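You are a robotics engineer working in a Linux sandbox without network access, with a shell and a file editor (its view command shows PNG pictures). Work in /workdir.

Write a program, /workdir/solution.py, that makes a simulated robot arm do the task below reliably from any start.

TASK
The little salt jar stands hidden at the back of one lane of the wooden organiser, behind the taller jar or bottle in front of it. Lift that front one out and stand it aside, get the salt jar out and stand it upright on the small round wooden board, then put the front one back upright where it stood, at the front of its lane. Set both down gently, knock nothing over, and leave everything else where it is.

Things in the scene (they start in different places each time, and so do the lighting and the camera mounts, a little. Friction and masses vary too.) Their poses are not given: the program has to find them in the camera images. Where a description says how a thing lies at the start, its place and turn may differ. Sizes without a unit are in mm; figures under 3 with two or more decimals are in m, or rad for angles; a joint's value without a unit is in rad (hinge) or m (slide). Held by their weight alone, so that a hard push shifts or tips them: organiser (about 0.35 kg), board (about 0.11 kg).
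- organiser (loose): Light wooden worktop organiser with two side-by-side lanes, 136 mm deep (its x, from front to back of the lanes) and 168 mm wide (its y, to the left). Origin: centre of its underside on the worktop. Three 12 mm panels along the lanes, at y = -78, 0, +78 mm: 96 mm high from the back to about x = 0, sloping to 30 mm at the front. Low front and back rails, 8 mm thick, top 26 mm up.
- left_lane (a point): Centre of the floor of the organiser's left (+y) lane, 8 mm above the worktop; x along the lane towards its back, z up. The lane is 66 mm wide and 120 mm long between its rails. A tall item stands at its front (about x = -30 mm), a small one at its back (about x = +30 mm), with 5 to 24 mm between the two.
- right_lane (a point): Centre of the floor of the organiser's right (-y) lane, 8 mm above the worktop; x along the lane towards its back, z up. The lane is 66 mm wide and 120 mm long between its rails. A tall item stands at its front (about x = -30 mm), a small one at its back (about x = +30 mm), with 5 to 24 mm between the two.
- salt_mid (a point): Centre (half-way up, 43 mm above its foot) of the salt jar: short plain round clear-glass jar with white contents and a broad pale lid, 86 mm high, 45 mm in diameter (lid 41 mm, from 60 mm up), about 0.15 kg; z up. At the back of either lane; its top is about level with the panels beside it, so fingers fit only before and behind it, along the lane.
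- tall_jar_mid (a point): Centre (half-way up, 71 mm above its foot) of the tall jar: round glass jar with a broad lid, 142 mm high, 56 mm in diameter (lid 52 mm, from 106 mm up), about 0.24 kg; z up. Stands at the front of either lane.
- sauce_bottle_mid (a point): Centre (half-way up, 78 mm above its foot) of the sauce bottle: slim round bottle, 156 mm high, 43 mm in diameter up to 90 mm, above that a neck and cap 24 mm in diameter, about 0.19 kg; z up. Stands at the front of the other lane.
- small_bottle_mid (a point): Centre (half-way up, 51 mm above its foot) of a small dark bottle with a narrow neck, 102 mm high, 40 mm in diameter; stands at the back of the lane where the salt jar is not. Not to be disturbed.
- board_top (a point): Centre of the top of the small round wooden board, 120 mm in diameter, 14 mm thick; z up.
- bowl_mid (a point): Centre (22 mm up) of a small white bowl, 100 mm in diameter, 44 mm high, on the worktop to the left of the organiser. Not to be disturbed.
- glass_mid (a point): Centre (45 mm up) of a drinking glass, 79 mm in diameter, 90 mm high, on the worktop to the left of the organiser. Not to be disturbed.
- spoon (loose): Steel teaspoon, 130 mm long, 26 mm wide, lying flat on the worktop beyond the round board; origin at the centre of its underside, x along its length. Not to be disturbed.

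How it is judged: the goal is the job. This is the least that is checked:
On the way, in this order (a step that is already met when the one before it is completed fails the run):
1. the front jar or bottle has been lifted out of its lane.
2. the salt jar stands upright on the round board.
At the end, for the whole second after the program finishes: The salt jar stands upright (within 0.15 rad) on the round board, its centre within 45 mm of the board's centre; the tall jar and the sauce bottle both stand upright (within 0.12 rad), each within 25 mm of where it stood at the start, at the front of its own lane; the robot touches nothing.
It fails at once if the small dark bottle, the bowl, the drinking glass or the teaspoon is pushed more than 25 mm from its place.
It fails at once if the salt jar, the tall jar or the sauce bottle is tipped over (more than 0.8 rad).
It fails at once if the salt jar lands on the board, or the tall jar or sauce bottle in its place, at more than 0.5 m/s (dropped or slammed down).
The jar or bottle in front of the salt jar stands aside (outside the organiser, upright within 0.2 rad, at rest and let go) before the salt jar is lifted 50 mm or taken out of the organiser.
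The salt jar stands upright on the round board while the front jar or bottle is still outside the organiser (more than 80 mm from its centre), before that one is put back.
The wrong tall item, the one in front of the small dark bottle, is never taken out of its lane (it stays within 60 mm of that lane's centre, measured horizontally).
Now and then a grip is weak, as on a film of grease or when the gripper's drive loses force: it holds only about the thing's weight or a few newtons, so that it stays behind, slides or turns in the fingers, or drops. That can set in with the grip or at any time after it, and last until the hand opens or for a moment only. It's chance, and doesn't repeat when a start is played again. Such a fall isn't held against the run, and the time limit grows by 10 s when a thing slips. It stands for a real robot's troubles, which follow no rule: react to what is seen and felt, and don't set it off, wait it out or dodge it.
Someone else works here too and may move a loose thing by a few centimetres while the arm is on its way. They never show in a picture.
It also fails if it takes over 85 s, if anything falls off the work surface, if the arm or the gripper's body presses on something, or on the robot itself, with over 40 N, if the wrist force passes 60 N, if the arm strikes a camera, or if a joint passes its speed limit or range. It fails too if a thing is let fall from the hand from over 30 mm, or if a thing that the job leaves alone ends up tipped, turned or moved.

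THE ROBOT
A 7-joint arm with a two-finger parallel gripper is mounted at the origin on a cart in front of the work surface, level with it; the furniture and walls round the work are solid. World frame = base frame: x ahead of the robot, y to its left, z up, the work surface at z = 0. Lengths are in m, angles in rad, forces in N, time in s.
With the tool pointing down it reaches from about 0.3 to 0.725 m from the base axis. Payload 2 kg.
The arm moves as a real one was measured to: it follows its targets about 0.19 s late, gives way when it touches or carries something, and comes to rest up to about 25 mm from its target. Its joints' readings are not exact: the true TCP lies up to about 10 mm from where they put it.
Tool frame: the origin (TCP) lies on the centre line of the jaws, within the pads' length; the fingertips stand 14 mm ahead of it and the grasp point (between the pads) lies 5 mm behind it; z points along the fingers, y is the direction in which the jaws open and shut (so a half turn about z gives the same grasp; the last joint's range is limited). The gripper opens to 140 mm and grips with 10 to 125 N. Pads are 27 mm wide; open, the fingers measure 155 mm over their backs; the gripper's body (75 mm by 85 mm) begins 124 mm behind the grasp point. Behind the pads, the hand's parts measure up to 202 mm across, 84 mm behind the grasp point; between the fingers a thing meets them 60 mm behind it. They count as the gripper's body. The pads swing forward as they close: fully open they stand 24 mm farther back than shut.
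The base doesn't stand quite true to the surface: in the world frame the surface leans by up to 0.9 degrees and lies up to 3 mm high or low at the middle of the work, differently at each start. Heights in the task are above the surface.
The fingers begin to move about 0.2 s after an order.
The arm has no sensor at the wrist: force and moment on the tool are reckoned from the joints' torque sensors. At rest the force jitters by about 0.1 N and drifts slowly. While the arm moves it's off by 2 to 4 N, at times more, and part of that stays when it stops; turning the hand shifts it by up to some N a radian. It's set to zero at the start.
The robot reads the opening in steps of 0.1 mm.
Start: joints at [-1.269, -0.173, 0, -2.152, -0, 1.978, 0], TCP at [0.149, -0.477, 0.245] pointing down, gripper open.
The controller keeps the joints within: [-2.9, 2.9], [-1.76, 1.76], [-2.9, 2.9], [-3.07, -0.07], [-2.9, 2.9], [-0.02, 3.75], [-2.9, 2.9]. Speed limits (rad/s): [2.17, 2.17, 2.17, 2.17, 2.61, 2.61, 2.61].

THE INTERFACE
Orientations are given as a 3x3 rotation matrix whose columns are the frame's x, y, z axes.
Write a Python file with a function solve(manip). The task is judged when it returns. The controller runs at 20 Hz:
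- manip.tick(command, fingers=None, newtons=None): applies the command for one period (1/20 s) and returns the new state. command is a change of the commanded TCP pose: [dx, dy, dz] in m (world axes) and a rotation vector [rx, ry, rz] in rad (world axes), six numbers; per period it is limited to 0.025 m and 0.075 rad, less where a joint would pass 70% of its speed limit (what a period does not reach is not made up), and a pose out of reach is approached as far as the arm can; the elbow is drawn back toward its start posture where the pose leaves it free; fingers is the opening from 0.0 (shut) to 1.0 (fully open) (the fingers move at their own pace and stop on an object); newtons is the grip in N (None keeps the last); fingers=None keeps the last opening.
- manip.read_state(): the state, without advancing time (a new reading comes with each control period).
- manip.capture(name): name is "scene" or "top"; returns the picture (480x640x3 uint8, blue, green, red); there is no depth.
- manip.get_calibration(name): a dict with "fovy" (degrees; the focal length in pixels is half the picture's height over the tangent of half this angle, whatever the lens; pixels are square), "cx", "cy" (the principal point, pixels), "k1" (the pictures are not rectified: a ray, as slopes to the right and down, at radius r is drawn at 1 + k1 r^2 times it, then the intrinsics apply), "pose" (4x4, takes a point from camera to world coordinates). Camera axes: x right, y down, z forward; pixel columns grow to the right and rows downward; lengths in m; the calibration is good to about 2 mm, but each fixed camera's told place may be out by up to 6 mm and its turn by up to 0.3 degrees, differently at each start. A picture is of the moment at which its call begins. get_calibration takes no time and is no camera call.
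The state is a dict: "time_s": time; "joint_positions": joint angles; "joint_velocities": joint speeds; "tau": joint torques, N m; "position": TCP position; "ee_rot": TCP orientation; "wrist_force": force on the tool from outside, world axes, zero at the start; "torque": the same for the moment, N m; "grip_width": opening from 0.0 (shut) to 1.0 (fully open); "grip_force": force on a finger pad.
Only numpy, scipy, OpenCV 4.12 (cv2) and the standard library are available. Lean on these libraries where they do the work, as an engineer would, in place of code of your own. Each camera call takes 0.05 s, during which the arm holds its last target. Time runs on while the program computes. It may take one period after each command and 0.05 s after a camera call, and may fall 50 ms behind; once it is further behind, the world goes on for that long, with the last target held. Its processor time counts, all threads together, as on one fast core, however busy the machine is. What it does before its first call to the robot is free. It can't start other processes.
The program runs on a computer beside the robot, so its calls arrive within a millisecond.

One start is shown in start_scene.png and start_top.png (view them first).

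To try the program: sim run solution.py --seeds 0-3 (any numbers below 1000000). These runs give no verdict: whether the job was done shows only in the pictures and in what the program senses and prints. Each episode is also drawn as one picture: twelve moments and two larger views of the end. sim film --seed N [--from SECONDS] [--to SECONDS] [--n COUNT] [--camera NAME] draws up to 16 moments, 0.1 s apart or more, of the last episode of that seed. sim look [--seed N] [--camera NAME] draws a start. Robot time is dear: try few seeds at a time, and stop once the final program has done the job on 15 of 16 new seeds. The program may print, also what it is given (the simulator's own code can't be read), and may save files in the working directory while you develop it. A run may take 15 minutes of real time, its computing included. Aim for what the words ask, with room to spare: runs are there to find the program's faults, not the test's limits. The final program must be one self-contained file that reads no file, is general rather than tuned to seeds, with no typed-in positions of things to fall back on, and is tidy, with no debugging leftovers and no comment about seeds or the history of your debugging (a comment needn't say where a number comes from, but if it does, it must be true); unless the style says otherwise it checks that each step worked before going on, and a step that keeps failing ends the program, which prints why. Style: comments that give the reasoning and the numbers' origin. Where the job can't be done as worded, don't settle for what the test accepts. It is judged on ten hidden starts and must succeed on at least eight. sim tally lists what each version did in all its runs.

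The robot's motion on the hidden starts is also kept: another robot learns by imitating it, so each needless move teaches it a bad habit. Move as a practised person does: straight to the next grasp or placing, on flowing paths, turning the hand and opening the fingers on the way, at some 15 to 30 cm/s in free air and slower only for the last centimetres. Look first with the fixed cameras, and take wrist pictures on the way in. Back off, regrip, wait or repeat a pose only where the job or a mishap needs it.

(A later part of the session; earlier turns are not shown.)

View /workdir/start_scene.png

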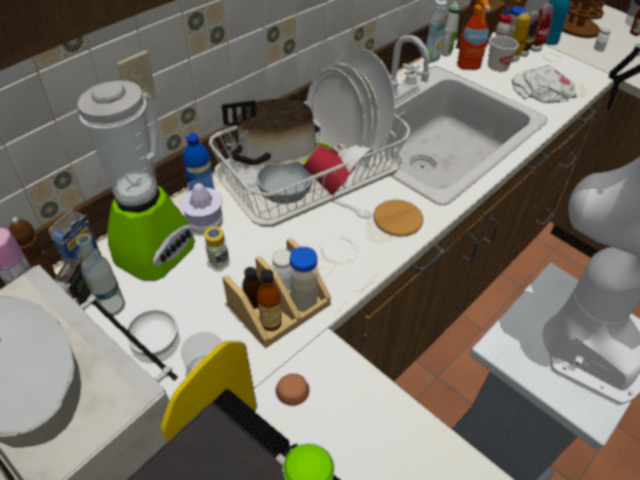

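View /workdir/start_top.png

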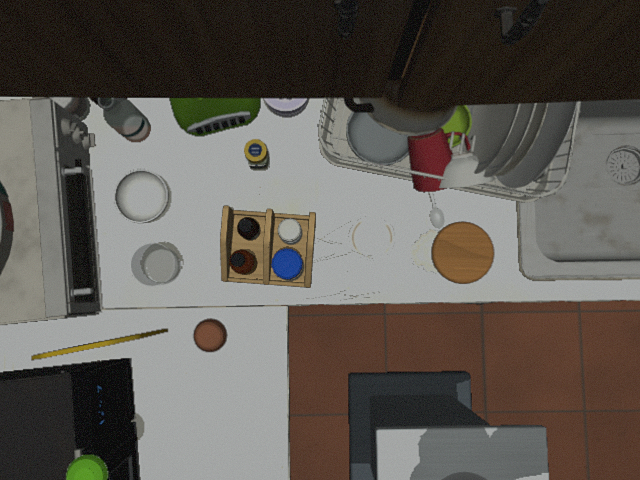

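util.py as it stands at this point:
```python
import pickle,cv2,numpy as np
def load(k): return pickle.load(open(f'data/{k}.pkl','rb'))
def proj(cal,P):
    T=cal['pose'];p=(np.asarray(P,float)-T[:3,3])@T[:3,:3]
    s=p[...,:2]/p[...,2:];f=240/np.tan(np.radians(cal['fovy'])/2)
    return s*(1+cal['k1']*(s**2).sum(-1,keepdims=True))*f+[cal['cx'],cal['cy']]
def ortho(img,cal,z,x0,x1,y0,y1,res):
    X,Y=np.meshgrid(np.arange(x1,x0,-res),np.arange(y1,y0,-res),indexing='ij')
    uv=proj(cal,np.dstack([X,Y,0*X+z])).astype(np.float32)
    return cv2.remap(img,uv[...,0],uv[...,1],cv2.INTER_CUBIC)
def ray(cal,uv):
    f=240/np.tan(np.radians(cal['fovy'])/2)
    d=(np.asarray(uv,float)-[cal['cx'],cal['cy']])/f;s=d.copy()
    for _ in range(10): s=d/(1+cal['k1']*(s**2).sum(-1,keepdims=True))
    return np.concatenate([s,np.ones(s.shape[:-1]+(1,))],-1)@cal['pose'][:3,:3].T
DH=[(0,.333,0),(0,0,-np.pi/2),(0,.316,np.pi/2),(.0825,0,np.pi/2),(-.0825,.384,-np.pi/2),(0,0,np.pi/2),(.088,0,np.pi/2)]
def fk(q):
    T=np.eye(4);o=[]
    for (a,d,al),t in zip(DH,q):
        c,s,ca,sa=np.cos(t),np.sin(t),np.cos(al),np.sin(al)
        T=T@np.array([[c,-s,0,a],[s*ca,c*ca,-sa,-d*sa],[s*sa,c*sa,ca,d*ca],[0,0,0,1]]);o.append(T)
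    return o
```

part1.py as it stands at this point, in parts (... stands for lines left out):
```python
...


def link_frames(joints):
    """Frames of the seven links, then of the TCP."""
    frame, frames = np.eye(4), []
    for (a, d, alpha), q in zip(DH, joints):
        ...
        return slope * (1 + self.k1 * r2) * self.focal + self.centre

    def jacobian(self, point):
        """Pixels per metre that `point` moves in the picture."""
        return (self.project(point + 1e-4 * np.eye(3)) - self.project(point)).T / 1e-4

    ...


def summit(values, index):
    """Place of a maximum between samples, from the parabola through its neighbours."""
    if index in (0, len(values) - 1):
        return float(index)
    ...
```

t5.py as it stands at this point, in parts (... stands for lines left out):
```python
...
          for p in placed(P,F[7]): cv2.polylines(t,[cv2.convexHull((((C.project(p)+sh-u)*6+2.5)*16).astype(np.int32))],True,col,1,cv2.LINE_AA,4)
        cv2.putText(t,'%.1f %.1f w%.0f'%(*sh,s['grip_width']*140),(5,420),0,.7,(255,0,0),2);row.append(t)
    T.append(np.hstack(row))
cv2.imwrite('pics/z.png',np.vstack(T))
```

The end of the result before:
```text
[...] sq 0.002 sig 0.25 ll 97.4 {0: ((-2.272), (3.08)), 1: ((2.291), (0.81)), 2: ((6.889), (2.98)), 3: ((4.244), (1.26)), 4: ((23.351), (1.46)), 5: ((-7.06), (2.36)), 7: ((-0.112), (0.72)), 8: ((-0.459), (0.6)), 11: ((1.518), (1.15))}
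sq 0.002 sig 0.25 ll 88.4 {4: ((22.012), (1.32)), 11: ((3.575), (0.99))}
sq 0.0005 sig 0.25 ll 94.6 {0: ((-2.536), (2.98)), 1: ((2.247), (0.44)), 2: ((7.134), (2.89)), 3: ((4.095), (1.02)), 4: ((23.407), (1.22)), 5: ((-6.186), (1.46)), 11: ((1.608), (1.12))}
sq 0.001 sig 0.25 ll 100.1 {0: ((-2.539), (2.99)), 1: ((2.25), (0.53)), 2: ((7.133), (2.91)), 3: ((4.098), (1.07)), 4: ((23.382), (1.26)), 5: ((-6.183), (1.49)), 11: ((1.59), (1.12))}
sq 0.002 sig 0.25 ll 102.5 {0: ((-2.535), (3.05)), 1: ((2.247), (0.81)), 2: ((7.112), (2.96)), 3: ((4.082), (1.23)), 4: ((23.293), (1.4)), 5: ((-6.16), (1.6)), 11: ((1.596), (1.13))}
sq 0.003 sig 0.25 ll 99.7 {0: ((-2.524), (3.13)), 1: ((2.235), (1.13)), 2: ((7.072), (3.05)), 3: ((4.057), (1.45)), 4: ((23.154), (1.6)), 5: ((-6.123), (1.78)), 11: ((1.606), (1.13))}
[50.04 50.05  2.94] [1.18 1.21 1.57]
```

```bash
cd /workdir; cat > solution.py <<'E'
"""Fetch the salt jar from behind the tall item in the organiser.

Three pick-and-place moves, all with the hand pointing down and the jaws along
the lanes: front item aside, salt jar to the board, front item back.

The cameras' told poses and the joint readings are together out by more than
the lanes allow (5 mm either side of the tall jar). So one Kalman filter holds
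those errors together with the places of the things, and it is fed on the move
with pictures of the things, the fingertips and the cap on top of the wrist.

Lengths are in m unless they are arguments of `lathe` or `block`, which take mm.
"""
from collections import deque, namedtuple

import cv2
import numpy as np
from scipy.spatial.transform import Rotation

cv2.setNumThreads(1)


class Failure(Exception):
    """The job cannot go on."""


class Mishap(Exception):
    """A step went wrong and is worth another try."""


# ---------------------------------------------------------------- the arm's geometry
# Modified Denavit-Hartenberg rows (a, d, alpha) of a Panda; with TCP_LENGTH
# they reproduce the TCP that the robot reports for its joint readings.
DH = [(0, .333, 0), (0, 0, -np.pi / 2), (0, .316, np.pi / 2), (.0825, 0, np.pi / 2),
      (-.0825, .384, -np.pi / 2), (0, 0, np.pi / 2), (.088, 0, np.pi / 2)]
TCP_LENGTH = 0.3369
# Usual error of the joint readings, fitted to pictures of the hand in both cameras.
JOINT_ERROR = [0, .0024, .0048, .004, .023, -.006, 0]
STROKE = 0.140
UP = np.array([0., 0., 1.])


def link_frames(joints):
    """Frames of the seven links, then of the TCP."""
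    frame, frames = np.eye(4), []
    for (a, d, alpha), q in zip(DH, joints):
        c, s, ca, sa = np.cos(q), np.sin(q), np.cos(alpha), np.sin(alpha)
        frame = frame @ np.array([[c, -s, 0, a], [s * ca, c * ca, -sa, -d * sa],
                                  [s * sa, c * sa, ca, d * ca], [0, 0, 0, 1]])
        frames.append(frame)
    tcp = frame.copy()
    tcp[:3, 3] += TCP_LENGTH * frame[:3, 2]
    return frames + [tcp]


def tip_lead(opening):
    """How far the fingertips stand ahead of the TCP.

    They swing on an arc, here one of 100 mm radius chosen to give the stated
    14 mm when shut and 24 mm less when fully open.
    """
    return 0.014 - 0.1 * (1 - np.sqrt(1 - (opening / 0.2 - 0.049) ** 2))


# ---------------------------------------------------------------- shapes
# A shape is a list of convex parts, each given by its corner points.
TURN = np.linspace(0, 2 * np.pi, 24, endpoint=False)


def lathe(*profile):
    """Convex solid of revolution from (height, radius) pairs."""
    return np.vstack([np.c_[r * np.cos(TURN), r * np.sin(TURN), np.full(TURN.size, z)]
                      for z, r in profile]) / 1000


def block(xs, ys, zs):
    """Box from its extents."""
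    return np.array([(x, y, z) for x in xs for y in ys for z in zs]) / 1000


def placed(parts, frame):
    return [part @ frame[:3, :3].T + frame[:3, 3] for part in parts]


def upright(position, yaw=0.0):
    frame = np.eye(4)
    frame[:2, :2] = [[np.cos(yaw), -np.sin(yaw)], [np.sin(yaw), np.cos(yaw)]]
    frame[:3, 3] = position
    return frame


# Sizes from the task. `tips` is how far above the foot the fingertips grip and
# `width` what they meet there. The tall items are held by the top, which keeps
# the rear finger above the salt jar; the salt jar by its body, round its centre.
Item = namedtuple("Item", "height radius tips width")
ITEMS = {"jar": Item(.142, .028, .110, .052), "sauce": Item(.156, .0215, .120, .024),
         "salt": Item(.086, .0225, .040, .045), "small": Item(.102, .020, None, None)}
ORGANISER_HALF, PANEL_TOP = np.array([.068, .084]), 0.096
LANE_HALF, LANE_Y, LANE_FLOOR, ITEM_X = np.array([.060, .033]), 0.039, 0.008, 0.030
BOARD_RADIUS, BOARD_TOP = 0.060, 0.014

# Outlines as the cameras show them: the task's sizes, trimmed by a few mm where
# that fitted the pictures better. Shoulders and lid depths are from the pictures.
PANELS = [np.array([(x, y + side, z) for side in (-5.5, 5.5)
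                    for x, z in ((-68, 0), (-68, 24), (4, 91), (64, 91), (64, 0))]) / 1000
          for y in (-78, 0, 78)]
FRONT_RAIL = block((-68, -60), (-78, 78), (0, 24))
JAR_LID = lathe((128, 25), (142, 25))
SAUCE_BODY = lathe((0, 21), (95, 21), (131, 10))
SAUCE_CAP = lathe((135, 11.5), (156, 11.5))
SHAPES = {
    "organiser": PANELS + [FRONT_RAIL, block((58, 64), (-78, 78), (0, 24)),
                           block((-68, 64), (-78, 78), (0, 8))],
    "board": [lathe((2, 57), (12, 57))],
    "jar": [lathe((0, 27), (110, 27), (128, 23)), JAR_LID],
    "sauce": [SAUCE_BODY, lathe((125, 10), (140, 10)), SAUCE_CAP],
    "salt": [lathe((0, 22), (65, 22), (74, 20), (86, 20))],
    "small": [lathe((0, 20), (65, 20), (80, 11)), lathe((80, 11), (102, 11))],
}

# Colour mixes (weights of blue, green and red, with the worktop as white), and
# for each thing the parts that stand out in them.
WARM, COOL, RED = (-1, 0, 1), (1, 0, -1), (0, -1, 1)
DARK, PALE = (0, -.6, 0), (.6, 0, 0)
LOOKS = {
    "organiser": [(SHAPES["organiser"], WARM)],
    "board": [(SHAPES["board"], WARM)],
    "jar": [([JAR_LID], COOL)],
    "sauce": [(SHAPES["sauce"], DARK), ([SAUCE_CAP], COOL)],
    "salt": [(SHAPES["salt"], COOL), ([lathe((86, 20))], PALE)],
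    "small": [(SHAPES["small"], DARK)],
}
# Height of the middle of those outlines above the thing's foot.
OUTLINE_HEIGHT = {"organiser": .04, "board": .007, "jar": .135, "sauce": .12,
                  "salt": .075, "small": .06}

# The dark cap on the wrist, in the frame of link 6, fitted to top pictures.
WRIST_CAP = np.c_[88 + 33.5 * np.cos(TURN), 71.6 - 3 * np.cos(TURN) + 2 * np.cos(2 * TURN),
                  33.5 * np.sin(TURN)] / 1000
BALL = lathe((-1000, 0), (-700, 700), (0, 1000), (700, 700), (1000, 0))[::3]


def finger_shapes(opening):
    """Pads with their shoulders, and the linkage above them, fitted to scene pictures."""
    half, tip = 500 * opening, 1000 * tip_lead(opening) - 1
    fingers, linkage = [], []
    for side in (-1, 1):
        fingers += [block((-11.5, 11.5), (side * half, side * (half + 7.5)), (tip, tip - 74)),
                    block((-12, 12), (side * half, side * (half + 28)), (tip - 74, tip - 99))]
        linkage.append(np.vstack([
            block((-15, 15), (side * (half - 8), side * (half + 32)), (tip - 100,)),
            block((-20, 20), (0, side * 75), (-135,))]))
    return fingers, linkage


def arm_shape(frames, opening):
    """Generous outline of the whole arm, for leaving out what it hides."""
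    fingers, linkage = finger_shapes(opening)
    elbow, wrist = frames[3][:3, 3], frames[4][:3, 3]
    return (placed(fingers + linkage + [lathe((-125, 50), (-420, 55))], frames[7])
            + [np.vstack([elbow + 0.09 * BALL, wrist + 0.125 * BALL])])


# ---------------------------------------------------------------- pictures
Match = namedtuple("Match", "shift score unshifted in_view")


def gradient(image):
    image = cv2.GaussianBlur(image, (5, 5), 0.7)
    return np.dstack([cv2.Sobel(image, cv2.CV_32F, 1, 0, scale=1 / 8),
                      cv2.Sobel(image, cv2.CV_32F, 0, 1, scale=1 / 8)])


def summit(values, index):
    """Place of a maximum between samples, from the parabola through its neighbours."""
    if index in (0, len(values) - 1):
        return float(index)
    before, at, after = values[index - 1:index + 2]
    return index + 0.5 * (after - before) / max(2 * at - before - after, 1e-9)


class Camera:
    """One fixed camera and its latest picture."""

    def __init__(self, calibration, error):
        self.pose, self.k1 = np.array(calibration["pose"]), calibration["k1"]
        self.focal = 240 / np.tan(np.radians(calibration["fovy"]) / 2)
        self.centre = np.array([calibration["cx"], calibration["cy"]])
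        self.error = error          # live view of the filter's shift and turn for this camera
        self.picture = self.white = None

    @property
    def position(self):
        return self.pose[:3, 3] + self.error[:3]

    def show(self, picture):
        """Take in a picture. White is the worktop, the brightest large area of the first."""
        self.picture = picture
        if self.white is None:
            pixels = picture[::6, ::6].reshape(-1, 3)
            level = pixels.min(1)
            self.white = np.median(pixels[level >= np.percentile(level, 80)], 0)

    def project(self, points):
        axes = cv2.Rodrigues(self.error[3:])[0] @ self.pose[:3, :3]
        local = (points - self.position) @ axes
        slope = local[..., :2] / local[..., 2:]
        # The lens formula folds back far outside the picture, hence the limit.
        r2 = np.minimum((slope ** 2).sum(-1, keepdims=True), 1.0)
        return slope * (1 + self.k1 * r2) * self.focal + self.centre

    def jacobian(self, point):
        """Pixels per metre that `point` moves in the picture."""
        return (self.project(point + 1e-4 * np.eye(3)) - self.project(point)).T / 1e-4

    def silhouette(self, parts, corner, size):
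        """Share of each pixel of a window that the parts cover (drawn 3 times finer)."""
        fine = np.zeros((3 * size[1], 3 * size[0]), np.uint8)
        for part in parts:
            outline = ((self.project(part) - corner) * 3 + 1) * 16
            cv2.fillConvexPoly(fine, cv2.convexHull(outline.round().astype(np.int32)), 255, shift=4)
        return cv2.resize(fine, size.tolist(), interpolation=cv2.INTER_AREA).astype(np.float32) / 255

    def match(self, looks, frame, hiding, reach, full_edge=0.03):
        """Slide the outlines `looks`, placed at `frame`, up to `reach` pixels over the picture.

        Outline behind the parts in `hiding` does not count. Edges steeper than
        `full_edge` (of white per pixel) count alike, so that a lit side does not
        outvote a shaded one. A perfect fit scores nearly 1.
        """
        looks = [(placed(parts, frame), colour) for parts, colour in looks]
        pixels = self.project(np.vstack([part for parts, _ in looks for part in parts]))
        corner = np.floor(pixels.min(0)).astype(int) - 4
        size = np.ceil(pixels.max(0)).astype(int) + 5 - corner
        columns, rows = (corner[i] + np.arange(size[i]) for i in (0, 1))
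        clear = 1 - cv2.dilate(self.silhouette(hiding, corner, size), np.ones((5, 5)))
        clear *= np.outer((rows > 1) & (rows < 478), (columns > 1) & (columns < 638))
        if not clear.any():
            return Match(np.zeros(2), 0.0, 0.0, 0.0)
        window = cv2.getRectSubPix(self.picture, (size + 2 * reach).tolist(),
                                   (corner + (size - 1) / 2).tolist(), patchType=cv2.CV_32F)
        score, seen, whole = 0, 1e-6, 1e-6
        for parts, colour in looks:
            model = gradient(self.silhouette(parts, corner, size))
            edges = gradient(cv2.transform(window, np.array([colour / self.white])))
            edges /= np.sqrt(edges[..., :1] ** 2 + edges[..., 1:] ** 2 + full_edge ** 2)
            score = score + cv2.matchTemplate(edges, model * clear[..., None], cv2.TM_CCORR)
            strength = np.hypot(model[..., 0], model[..., 1])
            seen, whole = seen + (strength * clear).sum(), whole + strength.sum()
        row, column = np.unravel_index(score.argmax(), score.shape)
        shift = np.array([summit(score[row], column), summit(score[:, column], row)]) - reach
        best = score[row, column] if np.abs(shift).max() < reach else 0.0
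        return Match(shift, best / seen, score[reach, reach] / seen, seen / whole)


# ---------------------------------------------------------------- what is where
class World:
    """Kalman filter over the errors of cameras, joints and worktop, and the things' places."""

    CAMERA = {"top": slice(0, 6), "scene": slice(6, 12)}
    JOINTS, WORKTOP = slice(12, 19), slice(19, 22)
    THING = {name: slice(22 + 2 * i, 24 + 2 * i) for i, name in enumerate(SHAPES)}
    # Middle of the arm's reach straight ahead: the worktop's lean is reckoned about it.
    MIDDLE = np.array([0.5, 0.0])

    def __init__(self, manip):
        # Spreads are about half the task's limits; 3 mrad a joint is some 3 mm at the TCP.
        spread = np.r_[([.003] * 3 + [.002] * 3) * 2, [.003] * 7, .002, .007, .007,
                       [.05] * 2 * len(SHAPES)]
        self.mean, self.cov = np.zeros(spread.size), np.diag(spread ** 2)
        self.mean[self.JOINTS] = JOINT_ERROR
        self.cameras = {name: Camera(manip.get_calibration(name), self.mean[slot])
                        for name, slot in self.CAMERA.items()}
        self.yaw = 0.0              # of the organiser
        self.held = None            # name of the item in the hand
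        self.arm = []               # parts of the arm and its load in the latest picture
        self.floor_plan = None

    # -- places
    def frames(self, state):
        return link_frames(state["joint_positions"] + self.mean[self.JOINTS])

    def xy(self, name):
        return self.mean[self.THING[name]].copy()

    def put(self, name, xy, spread):
        """Forget what was known of a thing's place."""
        slot = self.THING[name]
        self.mean[slot] = xy
        self.cov[slot, :] = self.cov[:, slot] = 0
        self.cov[slot, slot] = spread ** 2 * np.eye(2)

    @property
    def lane_axes(self):
        return upright(np.zeros(3), self.yaw)[:2, :2]

    def to_organiser(self, xy):
        return (xy - self.xy("organiser")) @ self.lane_axes

    def from_organiser(self, local):
        return self.xy("organiser") + self.lane_axes @ local

    def in_organiser(self, xy):
        return bool((np.abs(self.to_organiser(xy)) < ORGANISER_HALF).all())

    def worktop(self, xy):
        return self.mean[self.WORKTOP] @ np.r_[1, xy - self.MIDDLE]

    def ground(self, xy):
        """The point on which an item stands at `xy`."""
        on_board = np.linalg.norm(xy - self.xy("board")) < BOARD_RADIUS
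        level = LANE_FLOOR if self.in_organiser(xy) else BOARD_TOP if on_board else 0.0
        return np.r_[xy, self.worktop(xy) + level]

    def foot(self, name, xy=None):
        xy = self.xy(name) if xy is None else xy
        return self.ground(xy) if name in ITEMS else np.r_[xy, self.worktop(xy)]

    def standing(self):
        return [name for name in ITEMS if name != self.held]

    # -- measuring
    def fuse(self, view, point, shift, slot, motion, noise, on_worktop=False):
        """Use the sighting of `point`, which the states in `slot` move by `motion`."""
        camera = self.cameras[view]
        lens = camera.jacobian(point)
        rows = np.zeros((2, self.mean.size))
        rows[:, self.CAMERA[view]] = np.c_[-lens, np.cross(lens, point - camera.position)]
        rows[:, slot] = lens @ motion
        if on_worktop:
            rows[:, self.WORKTOP] = np.outer(lens[:, 2], np.r_[1, point[:2] - self.MIDDLE])
        weight = np.linalg.inv(rows @ self.cov @ rows.T + noise ** 2 * np.eye(2))
        if shift @ weight @ shift < 16:         # beyond 4 sigma it is a false match
            gain = self.cov @ rows.T @ weight
            self.mean += gain @ shift
            self.cov -= gain @ rows @ self.cov

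    def fuse_thing(self, view, name, shift, noise):
        point = self.foot(name) + OUTLINE_HEIGHT[name] * UP
        self.fuse(view, point, shift, self.THING[name], np.eye(3)[:, :2], noise, on_worktop=True)

    def hiding(self, view, name, foot):
        """The parts that may cover the outline of a thing standing at `foot`."""
        eye = self.cameras[view].position
        parts = list(self.arm)
        for other in self.standing():
            nearer = np.linalg.norm(self.xy(other) - eye[:2]) < np.linalg.norm(foot[:2] - eye[:2])
            if other != name and (name not in ITEMS or (view == "scene" and nearer)):
                parts += placed(SHAPES[other], upright(self.foot(other)))
        if view == "scene" and name != "organiser":
            # That camera looks from the front left.
            side = self.to_organiser(foot[:2])[1]
            walls = [panel for panel in PANELS if panel[0, 1] > side]
            if self.in_organiser(foot[:2]):
                walls.append(FRONT_RAIL)
            parts += placed(walls, upright(self.foot("organiser"), self.yaw))
        return parts

    def search(self, view, name, xy, reach, yaw=None, hide=True):
        """Best place for a thing within `reach` pixels of `xy`, and the match."""
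        camera, foot = self.cameras[view], self.foot(name, xy)
        hiding = self.hiding(view, name, foot) if hide else []
        match = camera.match(LOOKS[name], upright(foot, self.yaw if yaw is None else yaw),
                             hiding, reach)
        lens = camera.jacobian(foot + OUTLINE_HEIGHT[name] * UP)
        return xy + np.linalg.solve(lens[:, :2], match.shift), match

    def fit_yaw(self, view, xy, yaws, reach, hide=True):
        """Turn the organiser to the best of the evenly spaced `yaws`; returns its place."""
        found = [self.search(view, "organiser", xy, reach, yaw, hide) for yaw in yaws]
        scores = [match.score for _, match in found]
        best = int(np.argmax(scores))
        self.yaw = np.interp(summit(scores, best), range(len(yaws)), yaws)
        return found[best][0]

    def survey(self):
        """Find everything in the first pair of pictures. A pixel is about 2 mm."""
        def settle(name, xy, reach):
            for pixels in (reach, 5):
                xy, match = self.search("top", name, xy, pixels, hide=False)
            if match.score < 0.4:
                raise Failure(f"cannot find the {name}")
            self.put(name, xy, 0.05)

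        top = self.cameras["top"]
        axis = top.pose[:3, 2]
        centre = (top.position - axis * top.position[2] / axis[2])[:2]
        settle("jar", centre, 150)
        settle("board", centre, 230)
        xy = self.fit_yaw("top", self.xy("jar"), np.radians(np.arange(-40, 41, 8)), 42, hide=False)
        for step in (0.07, 0.025):
            xy = self.fit_yaw("top", xy, self.yaw + step * np.arange(-1, 2), 5, hide=False)
        settle("organiser", xy, 5)
        settle("jar", self.xy("jar"), 5)
        jar_side = np.sign(self.to_organiser(self.xy("jar"))[1])
        settle("sauce", self.from_organiser([-ITEM_X, -jar_side * LANE_Y]), 9)
        backs = [self.from_organiser([ITEM_X, side * LANE_Y]) for side in (-1, 1)]
        backs.sort(key=lambda back: self.search("top", "salt", back, 9, hide=False)[1].score)
        settle("small", backs[0], 9)
        settle("salt", backs[1], 9)

        # The three things that both cameras see well tie the two views together.
        for view, names, reach in (("top", SHAPES, 5), ("scene", ("board", "organiser", "jar"), 14)):
            for name in names:
                match = self.search(view, name, self.xy(name), reach)[1]
                if match.score > 0.4 and match.in_view > 0.4:
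                    self.fuse_thing(view, name, match.shift, 0.5)
        self.floor_plan = self.map_worktop()

    def map_worktop(self):
        """Grid of points round the organiser and their distance to anything but bare worktop.

        Whatever is coloured, dark or has an edge counts as in the way. That takes
        in the glass, the bowl, the spoon and the worktop's rim; shadows too, which
        only costs room.
        """
        cell, top = 0.002, self.cameras["top"]
        steps = np.arange(-0.3, 0.3, cell)
        grid = np.dstack(np.meshgrid(steps, steps, indexing="ij")) + self.xy("organiser")
        level = np.full(grid.shape[:2], self.worktop(self.xy("organiser")))
        pixels = top.project(np.dstack([grid, level])).astype(np.float32)
        plan = cv2.remap(top.picture, pixels, None, cv2.INTER_LINEAR)
        plan = (cv2.medianBlur(plan, 5) / top.white).astype(np.float32)     # wipes out scratches
        shade = np.log(plan + 0.05)
        slope = np.linalg.norm(gradient(np.ascontiguousarray(shade[..., 0])), axis=2)
        busy = (slope > 0.022) | (np.ptp(shade, axis=2) > 0.2) | (plan[..., 1] < 0.3)
        _, labels, stats, _ = cv2.connectedComponentsWithStats(busy.astype(np.uint8))
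        busy &= stats[labels, cv2.CC_STAT_AREA] > 12                        # crumbs and noise
        room = cell * cv2.distanceTransform(np.pad(~busy[1:-1, 1:-1], 1).astype(np.uint8),
                                            cv2.DIST_L2, 5)
        return grid[::4, ::4].reshape(-1, 2), room[::4, ::4].ravel()

    def sight_hand(self, view, frames, opening):
        """Correct the joint readings by the wrist's cap (top) or the fingers (scene)."""
        camera = self.cameras[view]
        if view == "top":
            point = placed([WRIST_CAP], frames[5])[0].mean(0)
            match = camera.match([([WRIST_CAP], DARK)], frames[5], [], 14)
            good = match.score > 0.6 and match.in_view > 0.95
        else:
            fingers, linkage = finger_shapes(opening)
            point = frames[7][:3, 3] - 0.02 * frames[7][:3, 2]
            match = camera.match([(fingers, DARK)], frames[7], placed(linkage, frames[7]), 12, 0.1)
            good = match.score > 0.35 and match.in_view > 0.55
        if good:
            motion = np.array([np.cross(f[:3, 2], point - f[:3, 3]) for f in frames[:7]]).T
            self.fuse(view, point, match.shift, self.JOINTS, motion, 0.5)

    def track(self, view, name, reach=26):
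        """Check a thing's place and follow it if it was moved. Tells whether it was seen."""
        xy, match = self.search(view, name, self.xy(name), reach)
        if match.in_view < 0.35:
            return False
        # It has moved only if it fits well in a new place and badly in the old one.
        if match.unshifted > 0.6 * match.score or np.linalg.norm(match.shift) < 1.5:
            return match.score > 0.4
        old_yaw = self.yaw
        if name == "organiser" and match.score > 0.25:
            for step in (0.1, 0.03):
                xy = self.fit_yaw(view, xy, self.yaw + step * np.arange(-1, 2), 6)
        xy, match = self.search(view, name, xy, 4)
        new_yaw, self.yaw = self.yaw, old_yaw
        if match.score < 0.55 or match.in_view < 0.35:
            return False
        riders = {item: self.to_organiser(self.xy(item)) for item in self.standing()
                  if name == "organiser" and self.in_organiser(self.xy(item))}
        self.yaw = new_yaw
        self.put(name, xy, 0.002)
        for item, local in riders.items():
            self.put(item, self.from_organiser(local), 0.002)
        return True


# ---------------------------------------------------------------- moving
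PERIOD, LAG = 0.05, 0.19
CRUISE, ACCELERATION = 0.28, 0.7


def rounded(waypoints, cuts):
    """Points about 1 mm apart along the waypoints, each corner cut by a parabola."""
    points = np.array(waypoints)
    legs = np.diff(points, axis=0)
    lengths = np.linalg.norm(legs, axis=1) + 1e-9
    cuts = np.r_[0, cuts, 0]
    share = np.minimum(1, lengths / (cuts[:-1] + cuts[1:] + 1e-9))     # two cuts share a leg
    u = np.linspace(0, 1, 60)[:, None]
    curve = [points[:1]]
    for i in range(1, len(legs)):
        back, ahead = (legs[j] / lengths[j] * cuts[i] * share[j] for j in (i - 1, i))
        curve.append(points[i] - back * (1 - u) ** 2 + ahead * u ** 2)
    curve = np.vstack(curve + [points[-1:]])
    along = np.r_[0, np.cumsum(np.linalg.norm(np.diff(curve, axis=0), axis=1))]
    even = np.linspace(0, along[-1], int(along[-1] / 0.001) + 4)
    return np.column_stack([np.interp(even, along, axis) for axis in curve.T]), even


def timetable(points, along, limit):
    """Time at each point, for the fastest pass within `limit` and ACCELERATION."""
    step = max(along[1], 1e-6)
    bend = np.linalg.norm(np.gradient(np.gradient(points, axis=0), axis=0), axis=1) / step ** 2
    square = np.minimum(limit ** 2, ACCELERATION / (bend + 1e-6))
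    square[[0, -1]] = 0
    ramp = 2 * ACCELERATION * step * np.arange(len(along))
    square = np.minimum(np.minimum.accumulate(square - ramp) + ramp,
                        np.minimum.accumulate((square + ramp)[::-1])[::-1] - ramp)
    speed = np.sqrt(np.maximum(square, 0))
    return np.r_[0, np.cumsum(2 * step / (speed[1:] + speed[:-1]))]


def pointing_down(yaw):
    return Rotation.from_euler("xz", [np.pi, yaw])


class Arm:
    """Makes the true TCP follow a reference pose, LAG behind it."""

    # Friction leaves the arm some mm and up to 2 degrees off its target. These
    # gains (the second per second) take that out and are mild enough for the lag.
    GAIN, INTEGRAL = 0.4, 2.5

    def __init__(self, manip, world):
        self.manip, self.world = manip, world
        self.state = manip.read_state()
        self.command = self.state["position"].copy(), Rotation.from_matrix(self.state["ee_rot"])
        self.trim, self.error = np.zeros(6), np.zeros(6)
        self.trail = deque(maxlen=12)       # time and position of recent references
        self.turns = deque(maxlen=12)
        self.forces = deque(maxlen=12)
        self.stop_here(turn=Rotation.from_matrix(world.frames(self.state)[7][:3, :3]))

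    @property
    def time(self):
        return self.state["time_s"]

    @property
    def opening(self):
        return self.state["grip_width"] * STROKE

    @property
    def position(self):
        return self.world.frames(self.state)[7][:3, 3]

    @property
    def push(self):
        """Rise of the upward force over its level 0.3 to 0.6 s ago, which cancels its drift."""
        forces = list(self.forces)
        return forces[-1] - np.median(forces[:6]) if len(forces) > 6 else 0.0

    def stop_here(self, turn=None):
        """Drop the part of the reference that the arm has not yet travelled."""
        self.reference = self.position
        self.turn = self.turn if turn is None else turn
        self.trail.clear()
        self.turns.clear()
        self.error[:] = 0

    def step(self, reference=None, turn=None, opening=None, newtons=None):
        if reference is not None:
            self.reference, self.turn = reference, turn
        tcp = self.world.frames(self.state)[7]
        # The reference as the joints' own readings would put it.
        aim = self.reference + self.state["position"] - tcp[:3, 3]
        aim_turn = Rotation.from_matrix(self.state["ee_rot"] @ tcp[:3, :3].T) * self.turn
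        self.trail.append(np.r_[self.time + PERIOD, aim])
        self.turns.append(aim_turn.as_matrix())

        nudge = self.trim + self.GAIN * self.error
        move = aim + nudge[:3] - self.command[0]
        spin = (Rotation.from_rotvec(nudge[3:]) * aim_turn * self.command[1].inv()).as_rotvec()
        move *= min(1, 0.0249 / (np.linalg.norm(move) + 1e-9))
        spin *= min(1, 0.0749 / (np.linalg.norm(spin) + 1e-9))
        self.command = self.command[0] + move, Rotation.from_rotvec(spin) * self.command[1]
        self.state = self.manip.tick(np.r_[move, spin],
                                     None if opening is None else opening / STROKE, newtons)
        self.forces.append(self.state["wrist_force"][2])

        trail = np.array(self.trail)
        due = [np.interp(self.time - LAG, trail[:, 0], axis) for axis in trail.T[1:]]
        twists = Rotation.from_matrix(np.array(self.turns) @ self.state["ee_rot"].T).as_rotvec()
        self.error = np.r_[due - self.state["position"],
                           [np.interp(self.time - LAG, trail[:, 0], axis) for axis in twists.T]]
        self.trim = np.clip(self.trim + self.INTEGRAL * PERIOD * self.error, -0.06, 0.06)

    def photograph(self, view):
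        """Take a picture; returns the links' frames and the opening that it shows."""
        self.state = self.manip.read_state()
        shown = self.world.frames(self.state), self.opening
        self.world.cameras[view].show(self.manip.capture(view))
        self.state = self.manip.read_state()
        return shown


# ---------------------------------------------------------------- the job
GRIP_NEWTONS = 30           # some ten times the heaviest item's weight
FINGER_GAP = 0.016          # between each open pad and the item
HEADROOM = 0.028            # over whatever the hand or its load passes
TOUCH_NEWTONS = 4.0         # the force reading wanders by up to 2 N on a straight descent
LOOK_EVERY = 0.25
# The wall cupboard's lower edge, triangulated from both cameras, is at x = 0.60
# to 0.62, z = 0.61. The wrist is 45 mm in radius and ends 0.42 above the TCP, so
# the TCP stays either before CUPBOARD_X or below CUPBOARD_Z.
CUPBOARD_X, CUPBOARD_Z = 0.54, 0.17
TRIES = 4


class Job:
    def __init__(self, manip):
        self.world = World(manip)
        self.arm = Arm(manip, self.world)
        self.grasp = None           # foot of the held item, from the TCP
        self.last_look = 0.0

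    # -- looking
    def look(self, view, names, hand=False):
        """Take a picture and check the named things; returns those that were seen."""
        world = self.world
        frames, opening = self.arm.photograph(view)
        self.last_look = self.arm.time
        if hand:
            world.sight_hand(view, frames, opening)
        world.arm = arm_shape(frames, opening)
        if world.held:
            world.arm += placed(SHAPES[world.held], upright(frames[7][:3, 3] + self.grasp))
        return [name for name in names if world.track(view, name)]

    # -- planning
    def skyline(self, start, end, half_width):
        """Top of the highest thing under a hand going straight from `start` to `end`."""
        world = self.world
        # The fingers reach about 40 mm either way along the lanes.
        swept = np.vstack([np.linspace(start, end, 30) + along * world.lane_axes[:, 0]
                           for along in (-0.04, 0, 0.04)])
        # The panels also stand for the glass and the bowl, which are lower.
        top = world.worktop(end) + PANEL_TOP
        for name in world.standing():
            gap = np.linalg.norm(swept - world.xy(name), axis=1).min() - ITEMS[name].radius
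            if gap < half_width + 0.017:
                top = max(top, world.foot(name)[2] + ITEMS[name].height)
        return top

    def climb(self, point, height):
        """Waypoints from `point` up to `height`; under the cupboard they lean down the lane."""
        lane = np.r_[self.world.lane_axes[:, 0], 0]
        ceiling = self.world.worktop(point[:2]) + CUPBOARD_Z
        above = np.r_[point[:2], height]
        if point[0] <= CUPBOARD_X or height <= ceiling:
            return [above]
        return [np.r_[point[:2], max(ceiling, point[2])],
                above - lane * (point[0] - CUPBOARD_X) / lane[0]]

    def route(self, goal, hang, half_width):
        """Up, over and down to `goal`, for a hand whose lowest point is `hang` below the TCP."""
        start = self.arm.reference
        if np.linalg.norm((goal - start)[:2]) < 0.008:
            return [start, goal], []
        ends = start, goal
        for _ in range(2):          # leaning away from the cupboard changes what is passed over
            height = self.skyline(ends[0][:2], ends[1][:2], half_width) + HEADROOM + hang
            rise, fall = self.climb(start, max(height, start[2])), self.climb(goal, height)
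            ends = rise[-1], fall[-1]
        middle, cuts = rise + fall[::-1], [0.045] * (len(rise) + len(fall))
        if np.linalg.norm((goal - start)[:2]) > 0.6:
            # From the start pose the arm swings round its base, inside its easy reach.
            bearing = (start[:2] + goal[:2]) / np.linalg.norm(start[:2] + goal[:2])
            radius = 1.15 * np.linalg.norm(start[:2])
            middle[0], cuts[0] = np.r_[radius * bearing, max(height, start[2])], 0.35
        return [start] + middle + [goal], cuts

    def choose_aside(self, name):
        """The handiest patch of bare worktop on which to stand the front item."""
        world, item = self.world, ITEMS[name]
        spots, room = world.floor_plan
        # The organiser and the board count where they are now, not where first seen.
        outside = np.maximum(np.abs(world.to_organiser(spots)) - ORGANISER_HALF, 0)
        from_board = np.linalg.norm(spots - world.xy("board"), axis=1)
        room = np.minimum.reduce([room, np.linalg.norm(outside, axis=1), from_board - BOARD_RADIUS])
        usable = ((room > item.radius + 0.015) & (spots[:, 0] < CUPBOARD_X - 0.01)
                  & (np.linalg.norm(spots, axis=1) > 0.38) & (from_board > 0.115))
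        for other in ITEMS:         # room for the open hand, here and at the salt jar
            usable &= (other == name) | (np.linalg.norm(spots - world.xy(other), axis=1) > 0.11)
        if not usable.any():
            raise Failure("there is no room to stand the front item aside")
        spots, room = spots[usable], room[usable]
        # A millimetre of room, up to 35 mm, is worth four of travel.
        cost = (np.linalg.norm(spots - world.xy(name), axis=1)
                + 4 * np.maximum(item.radius + 0.035 - room, 0))
        best = np.argsort(cost)[:120]
        lift = [self.skyline(world.xy(name), spots[i], item.radius) for i in best]
        return spots[best[np.argmin(cost[best] + 2 * np.array(lift))]]

    # -- moving
    def travel(self, goal, hang, half_width, narrow, watch, opening=None, overrun=0.0):
        """Go to `goal()`, following it if it moves. Tells whether the way down met something.

        The last `narrow` metres are a slow descent that waits for the hand to be
        in line; it carries on for `overrun` beyond the goal, feeling for the ground.
        """
        arm, world = self.arm, self.world
        planned = goal()
        waypoints, cuts = self.route(planned - overrun * UP, hang, half_width)
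        points, along = rounded(waypoints, cuts)
        left = along[-1] - along - overrun
        limit = np.interp(left, [0.004, 0.025, narrow, narrow + 0.05],
                          [0.03 if overrun else 0.06, 0.08, 0.13, CRUISE])
        times = timetable(points, along, limit)
        # The goal's drift is blended in over the level part of the way.
        across = np.r_[0, np.cumsum(np.linalg.norm(np.diff(points[:, :2], axis=0), axis=1))]
        blend = (across + 1e-3) / (across[-1] + 1e-3)
        first_turn = arm.turn
        clock, pace, drift, then, looks = 0.0, 1.0, np.zeros(3), arm.time, 0
        deadline = arm.time + times[-1] + 4.0
        while clock < times[-1]:
            if arm.time > deadline:
                raise Mishap("the hand does not get in line")
            look_now = arm.time - self.last_look >= LOOK_EVERY - PERIOD - 1e-3
            clock, then = clock + pace * (arm.time - then + 1e-9), arm.time
            # A picture holds the target for a second period, so aim half a period farther.
            ahead = clock + pace * PERIOD * (1.5 if look_now else 1)
            remaining, share = np.interp(ahead, times, left), np.interp(ahead, times, blend)
            owed = goal() - planned - drift
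            drift += owed * min(0.4, 0.006 / (np.linalg.norm(owed) + 1e-9))
            point = np.array([np.interp(ahead, times, axis) for axis in points.T]) + share * drift
            swing = (pointing_down(world.yaw - np.pi / 2) * first_turn.inv()).as_rotvec()
            arm.step(point, Rotation.from_rotvec(share * swing) * first_turn,
                     opening if share > 0.05 else None)

            self.check_grip()
            if remaining < narrow + 0.02:
                if arm.push > TOUCH_NEWTONS:
                    arm.stop_here()
                    return True
                astray = np.linalg.norm((arm.error[:3] + owed)[:2])
                pace += 0.4 * (np.interp(astray, [0.003, 0.007], [1, 0]) - pace)
            if look_now and remaining > 0.03:
                in_sight = not world.held and arm.position[1] > -0.1
                self.look(("scene", "top")[looks % 2], watch,
                          hand=in_sight and remaining > narrow + 0.03)
                looks += 1
        return False

    def check_grip(self):
        held = self.world.held
        if held and self.arm.opening < ITEMS[held].width - 0.008:
            raise Mishap(f"the {held} slipped out of the fingers")

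    def pick(self, name):
        arm, world, item = self.arm, self.world, ITEMS[name]
        opening = item.width + 2 * FINGER_GAP
        above_foot = (item.tips + tip_lead(item.width)) * UP
        if self.travel(lambda: world.foot(name) + above_foot, tip_lead(opening), 0.02,
                       item.height - item.tips + 0.01, ["organiser", "board", name], opening):
            raise Mishap(f"the fingers met something on the way down to the {name}")
        # The fingers start as late as the arm arrives, so the order can go out now.
        widths = []
        while len(widths) < 30:
            arm.step(opening=0.0, newtons=GRIP_NEWTONS)
            widths.append(arm.opening)
            if len(widths) > 5 and widths[-3] - widths[-1] < 0.0005:
                break
        if abs(arm.opening - item.width) > 0.006:
            raise Mishap(f"the fingers closed to {1000 * arm.opening:.0f} mm, not on the {name}")
        # The pads have centred the item along the lanes, but not across.
        self.grasp = world.foot(name) - arm.position
        self.grasp[:2] -= world.lane_axes[:, 0] * (self.grasp[:2] @ world.lane_axes[:, 0])
        world.held = name

    def place(self, name, spot):
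        arm, world, item = self.arm, self.world, ITEMS[name]
        narrow = PANEL_TOP - 0.015 if world.in_organiser(spot()) else 0.04
        touched = self.travel(lambda: world.ground(spot()) - self.grasp, -self.grasp[2],
                              item.radius, narrow, ["organiser", "board"], overrun=0.015)
        height = (arm.position + self.grasp - world.ground(spot()))[2]
        print(f"{arm.time:.2f} placed {name} touched {touched} height {height*1e3:.1f} off", ((arm.position + self.grasp)[:2]-spot())*1e3)
        self.let_go()

    def let_go(self):
        arm, world = self.arm, self.world
        name, world.held = world.held, None
        world.put(name, (arm.position + self.grasp)[:2], 0.002)
        width = arm.opening
        for _ in range(20):
            arm.step(opening=ITEMS[name].width + 2 * FINGER_GAP)
            if arm.opening > width + 0.006:
                break

    def withdraw(self, rise):
        arm = self.arm
        points, along = rounded([arm.reference, arm.reference + rise * UP], [])
        times = timetable(points, along, np.full(len(along), CRUISE))
        for clock in np.arange(PERIOD, times[-1] + LAG + PERIOD, PERIOD):
            arm.step(np.array([np.interp(clock, times, axis) for axis in points.T]), arm.turn)

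    def run(self):
        world = self.world
        for view in world.cameras:
            self.arm.photograph(view)
        world.survey()
        self.arm.state = self.arm.manip.read_state()
        local = {name: world.to_organiser(world.xy(name)) for name in ITEMS}
        front = min(("jar", "sauce"), key=lambda name: abs(local[name][1] - local["salt"][1]))
        # It goes back where it stood, but at least 5 mm clear of the panels and the rail.
        lane = np.array([0, np.sign(local[front][1]) * LANE_Y])
        play = np.maximum(LANE_HALF - ITEMS[front].radius - 0.005, 0)
        home = lane + np.clip(local[front] - lane, -play, play)

        self.pick(front)
        aside = self.choose_aside(front)
        self.place(front, lambda: aside)
        self.pick("salt")
        self.place("salt", lambda: world.xy("board"))
        self.pick(front)
        self.place(front, lambda: world.from_organiser(home))
        self.withdraw(0.07)


def solve(manip):
    try:
        Job(manip).run()
    except (Failure, Mishap) as reason:
        print("Stopped:", reason)
E
cat > t9.py <<'E'
from solution import *
from util import load
import time
class M:
    def __init__(s,d): s.d=d
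    def get_calibration(s,n): return s.d[n+'_cal']
    def capture(s,n): return s.d[n]
    def read_state(s): return s.d['state']
T=[]
for k in range(24):
    d=load(k);j=Job(M(d));w=j.world
    for v in w.cameras: j.arm.photograph(v)
    t=time.process_time();w.survey();t1=time.process_time()
    top=w.cameras['top'];im=d['top'].copy();sp,room=w.floor_plan
    for p,r in zip(top.project(np.c_[sp,0*room]),room):
        if r==0: cv2.circle(im,p.round().astype(int).tolist(),1,(0,0,255),-1)
    for n in ('jar','sauce'):
        w.held=n;t2=time.process_time();a=j.choose_aside(n);t3=time.process_time()
        u=top.project(np.r_[a,0]).round().astype(int).tolist();cv2.circle(im,u,14,(255,0,0) if n=='jar' else (0,140,255),2)
    w.held=None
    print(k,'%.2f %.3f'%(t1-t,t3-t2),[(n,v[0],round(float(m.score),2),round(float(m.in_view),2),m.shift.round(1).tolist()) for n in ('jar','sauce','salt') for v in ('scene',) for m in [w.search(v,n,w.xy(n),26)[1]]])
    T.append(im[110:400,110:500])
cv2.imwrite('pics/z.png',np.vstack([np.hstack(T[i:i+4]) for i in range(0,24,4)]))
E
python3 t9.py
```

View /workdir/pics/z.png

```text
0 0.89 0.025 [('jar', 's', 0.94, 1.0, [-0.1, 0.2]), ('sauce', 's', 0.62, 0.81, [0.1, 0.3]), ('salt', 's', 0.0, 0.41, [5.2, -26.0])]
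1 0.75 0.026 [('jar', 's', 0.95, 1.0, [-0.2, 0.5]), ('sauce', 's', 0.56, 0.81, [0.2, -0.3]), ('salt', 's', 0.52, 0.53, [1.0, 0.7])]
2 0.91 0.024 [('jar', 's', 0.96, 1.0, [0.1, 0.3]), ('sauce', 's', 0.61, 0.79, [-0.3, 0.5]), ('salt', 's', 0.63, 0.53, [0.9, 0.7])]
3 0.80 0.032 [('jar', 's', 0.97, 1.0, [-0.0, 0.5]), ('sauce', 's', 0.58, 0.71, [-0.2, 2.4]), ('salt', 's', 0.57, 0.55, [1.4, 0.7])]
4 0.84 0.031 [('jar', 's', 0.94, 1.0, [-0.1, 0.2]), ('sauce', 's', 0.53, 0.81, [-0.2, 1.4]), ('salt', 's', 0.6, 0.35, [17.0, -3.6])]
5 0.77 0.028 [('jar', 's', 0.94, 1.0, [-0.2, 0.4]), ('sauce', 's', 0.51, 0.79, [0.2, 0.1]), ('salt', 's', 0.47, 0.66, [1.1, -0.0])]
6 0.83 0.039 [('jar', 's', 0.95, 1.0, [-0.1, 0.1]), ('sauce', 's', 0.59, 0.81, [-0.2, 0.1]), ('salt', 's', 0.59, 0.39, [16.8, -2.2])]
7 0.77 0.030 [('jar', 's', 0.92, 1.0, [-0.3, 0.2]), ('sauce', 's', 0.53, 0.8, [-0.3, 1.7]), ('salt', 's', 0.37, 0.5, [2.1, 0.3])]
8 0.80 0.028 [('jar', 's', 0.95, 1.0, [0.1, 0.3]), ('sauce', 's', 0.5, 0.81, [0.0, 1.4]), ('salt', 's', 0.58, 0.39, [16.4, -0.7])]
9 0.79 0.027 [('jar', 's', 0.96, 1.0, [0.1, 0.3]), ('sauce', 's', 0.62, 0.8, [-0.0, -0.4]), ('salt', 's', 0.53, 0.5, [-9.7, 17.0])]
10 0.80 0.029 [('jar', 's', 0.93, 1.0, [-0.0, 0.4]), ('sauce', 's', 0.53, 0.8, [0.4, -0.5]), ('salt', 's', 0.5, 0.39, [21.3, -4.5])]
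11 0.86 0.047 [('jar', 's', 0.96, 1.0, [-0.0, 0.4]), ('sauce', 's', 0.39, 0.81, [-19.5, -0.4]), ('salt', 's', 0.59, 0.34, [10.8, 2.0])]
12 1.05 0.068 [('jar', 's', 0.96, 1.0, [0.0, 0.4]), ('sauce', 's', 0.41, 0.68, [0.5, 1.2]), ('salt', 's', 0.0, 0.61, [26.0, -8.6])]
13 1.12 0.056 [('jar', 's', 0.96, 1.0, [-0.1, 0.3]), ('sauce', 's', 0.57, 0.8, [0.2, 0.2]), ('salt', 's', 0.73, 0.68, [0.9, 0.2])]
14 0.93 0.031 [('jar', 's', 0.94, 1.0, [0.1, 0.4]), ('sauce', 's', 0.53, 0.7, [0.2, 1.2]), ('salt', 's', 0.56, 0.46, [0.9, 0.0])]
15 0.96 0.055 [('jar', 's', 0.95, 1.0, [-0.2, 0.5]), ('sauce', 's', 0.5, 0.82, [0.2, 2.0]), ('salt', 's', 0.38, 0.54, [2.5, 0.2])]
16 1.02 0.039 [('jar', 's', 0.96, 1.0, [-0.2, 0.1]), ('sauce', 's', 0.64, 0.81, [-0.7, 2.0]), ('salt', 's', 0.56, 0.48, [0.9, 0.1])]
17 0.89 0.041 [('jar', 's', 0.96, 1.0, [-0.4, 0.2]), ('sauce', 's', 0.63, 0.84, [-0.1, 0.9]), ('salt', 's', 0.35, 0.52, [2.0, 0.6])]
18 1.00 0.065 [('jar', 's', 0.94, 1.0, [-0.1, 0.4]), ('sauce', 's', 0.54, 0.82, [-0.5, 1.7]), ('salt', 's', 0.51, 0.55, [-16.0, 17.1])]
19 1.13 0.063 [('jar', 's', 0.96, 1.0, [-0.2, 0.3]), ('sauce', 's', 0.57, 0.8, [0.5, 0.9]), ('salt', 's', 0.62, 0.48, [-20.3, 17.1])]
20 1.08 0.039 [('jar', 's', 0.97, 1.0, [-0.1, 0.5]), ('sauce', 's', 0.46, 0.69, [-0.8, -0.5]), ('salt', 's', 0.57, 0.52, [1.4, 0.3])]
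21 0.98 0.053 [('jar', 's', 0.96, 1.0, [-0.1, 0.2]), ('sauce', 's', 0.59, 0.81, [-0.3, 0.6]), ('salt', 's', 0.57, 0.5, [-19.7, 15.1])]
22 1.05 0.059 [('jar', 's', 0.94, 1.0, [0.0, 0.5]), ('sauce', 's', 0.55, 0.71, [-0.1, 0.9]), ('salt', 's', 0.52, 0.54, [0.7, 17.0])]
23 1.11 0.015 [('jar', 's', 0.96, 1.0, [-0.1, 0.4]), ('sauce', 's', 0.5, 0.81, [-1.3, 1.5]), ('salt', 's', 0.49, 0.42, [-0.0, 0.8])]
```

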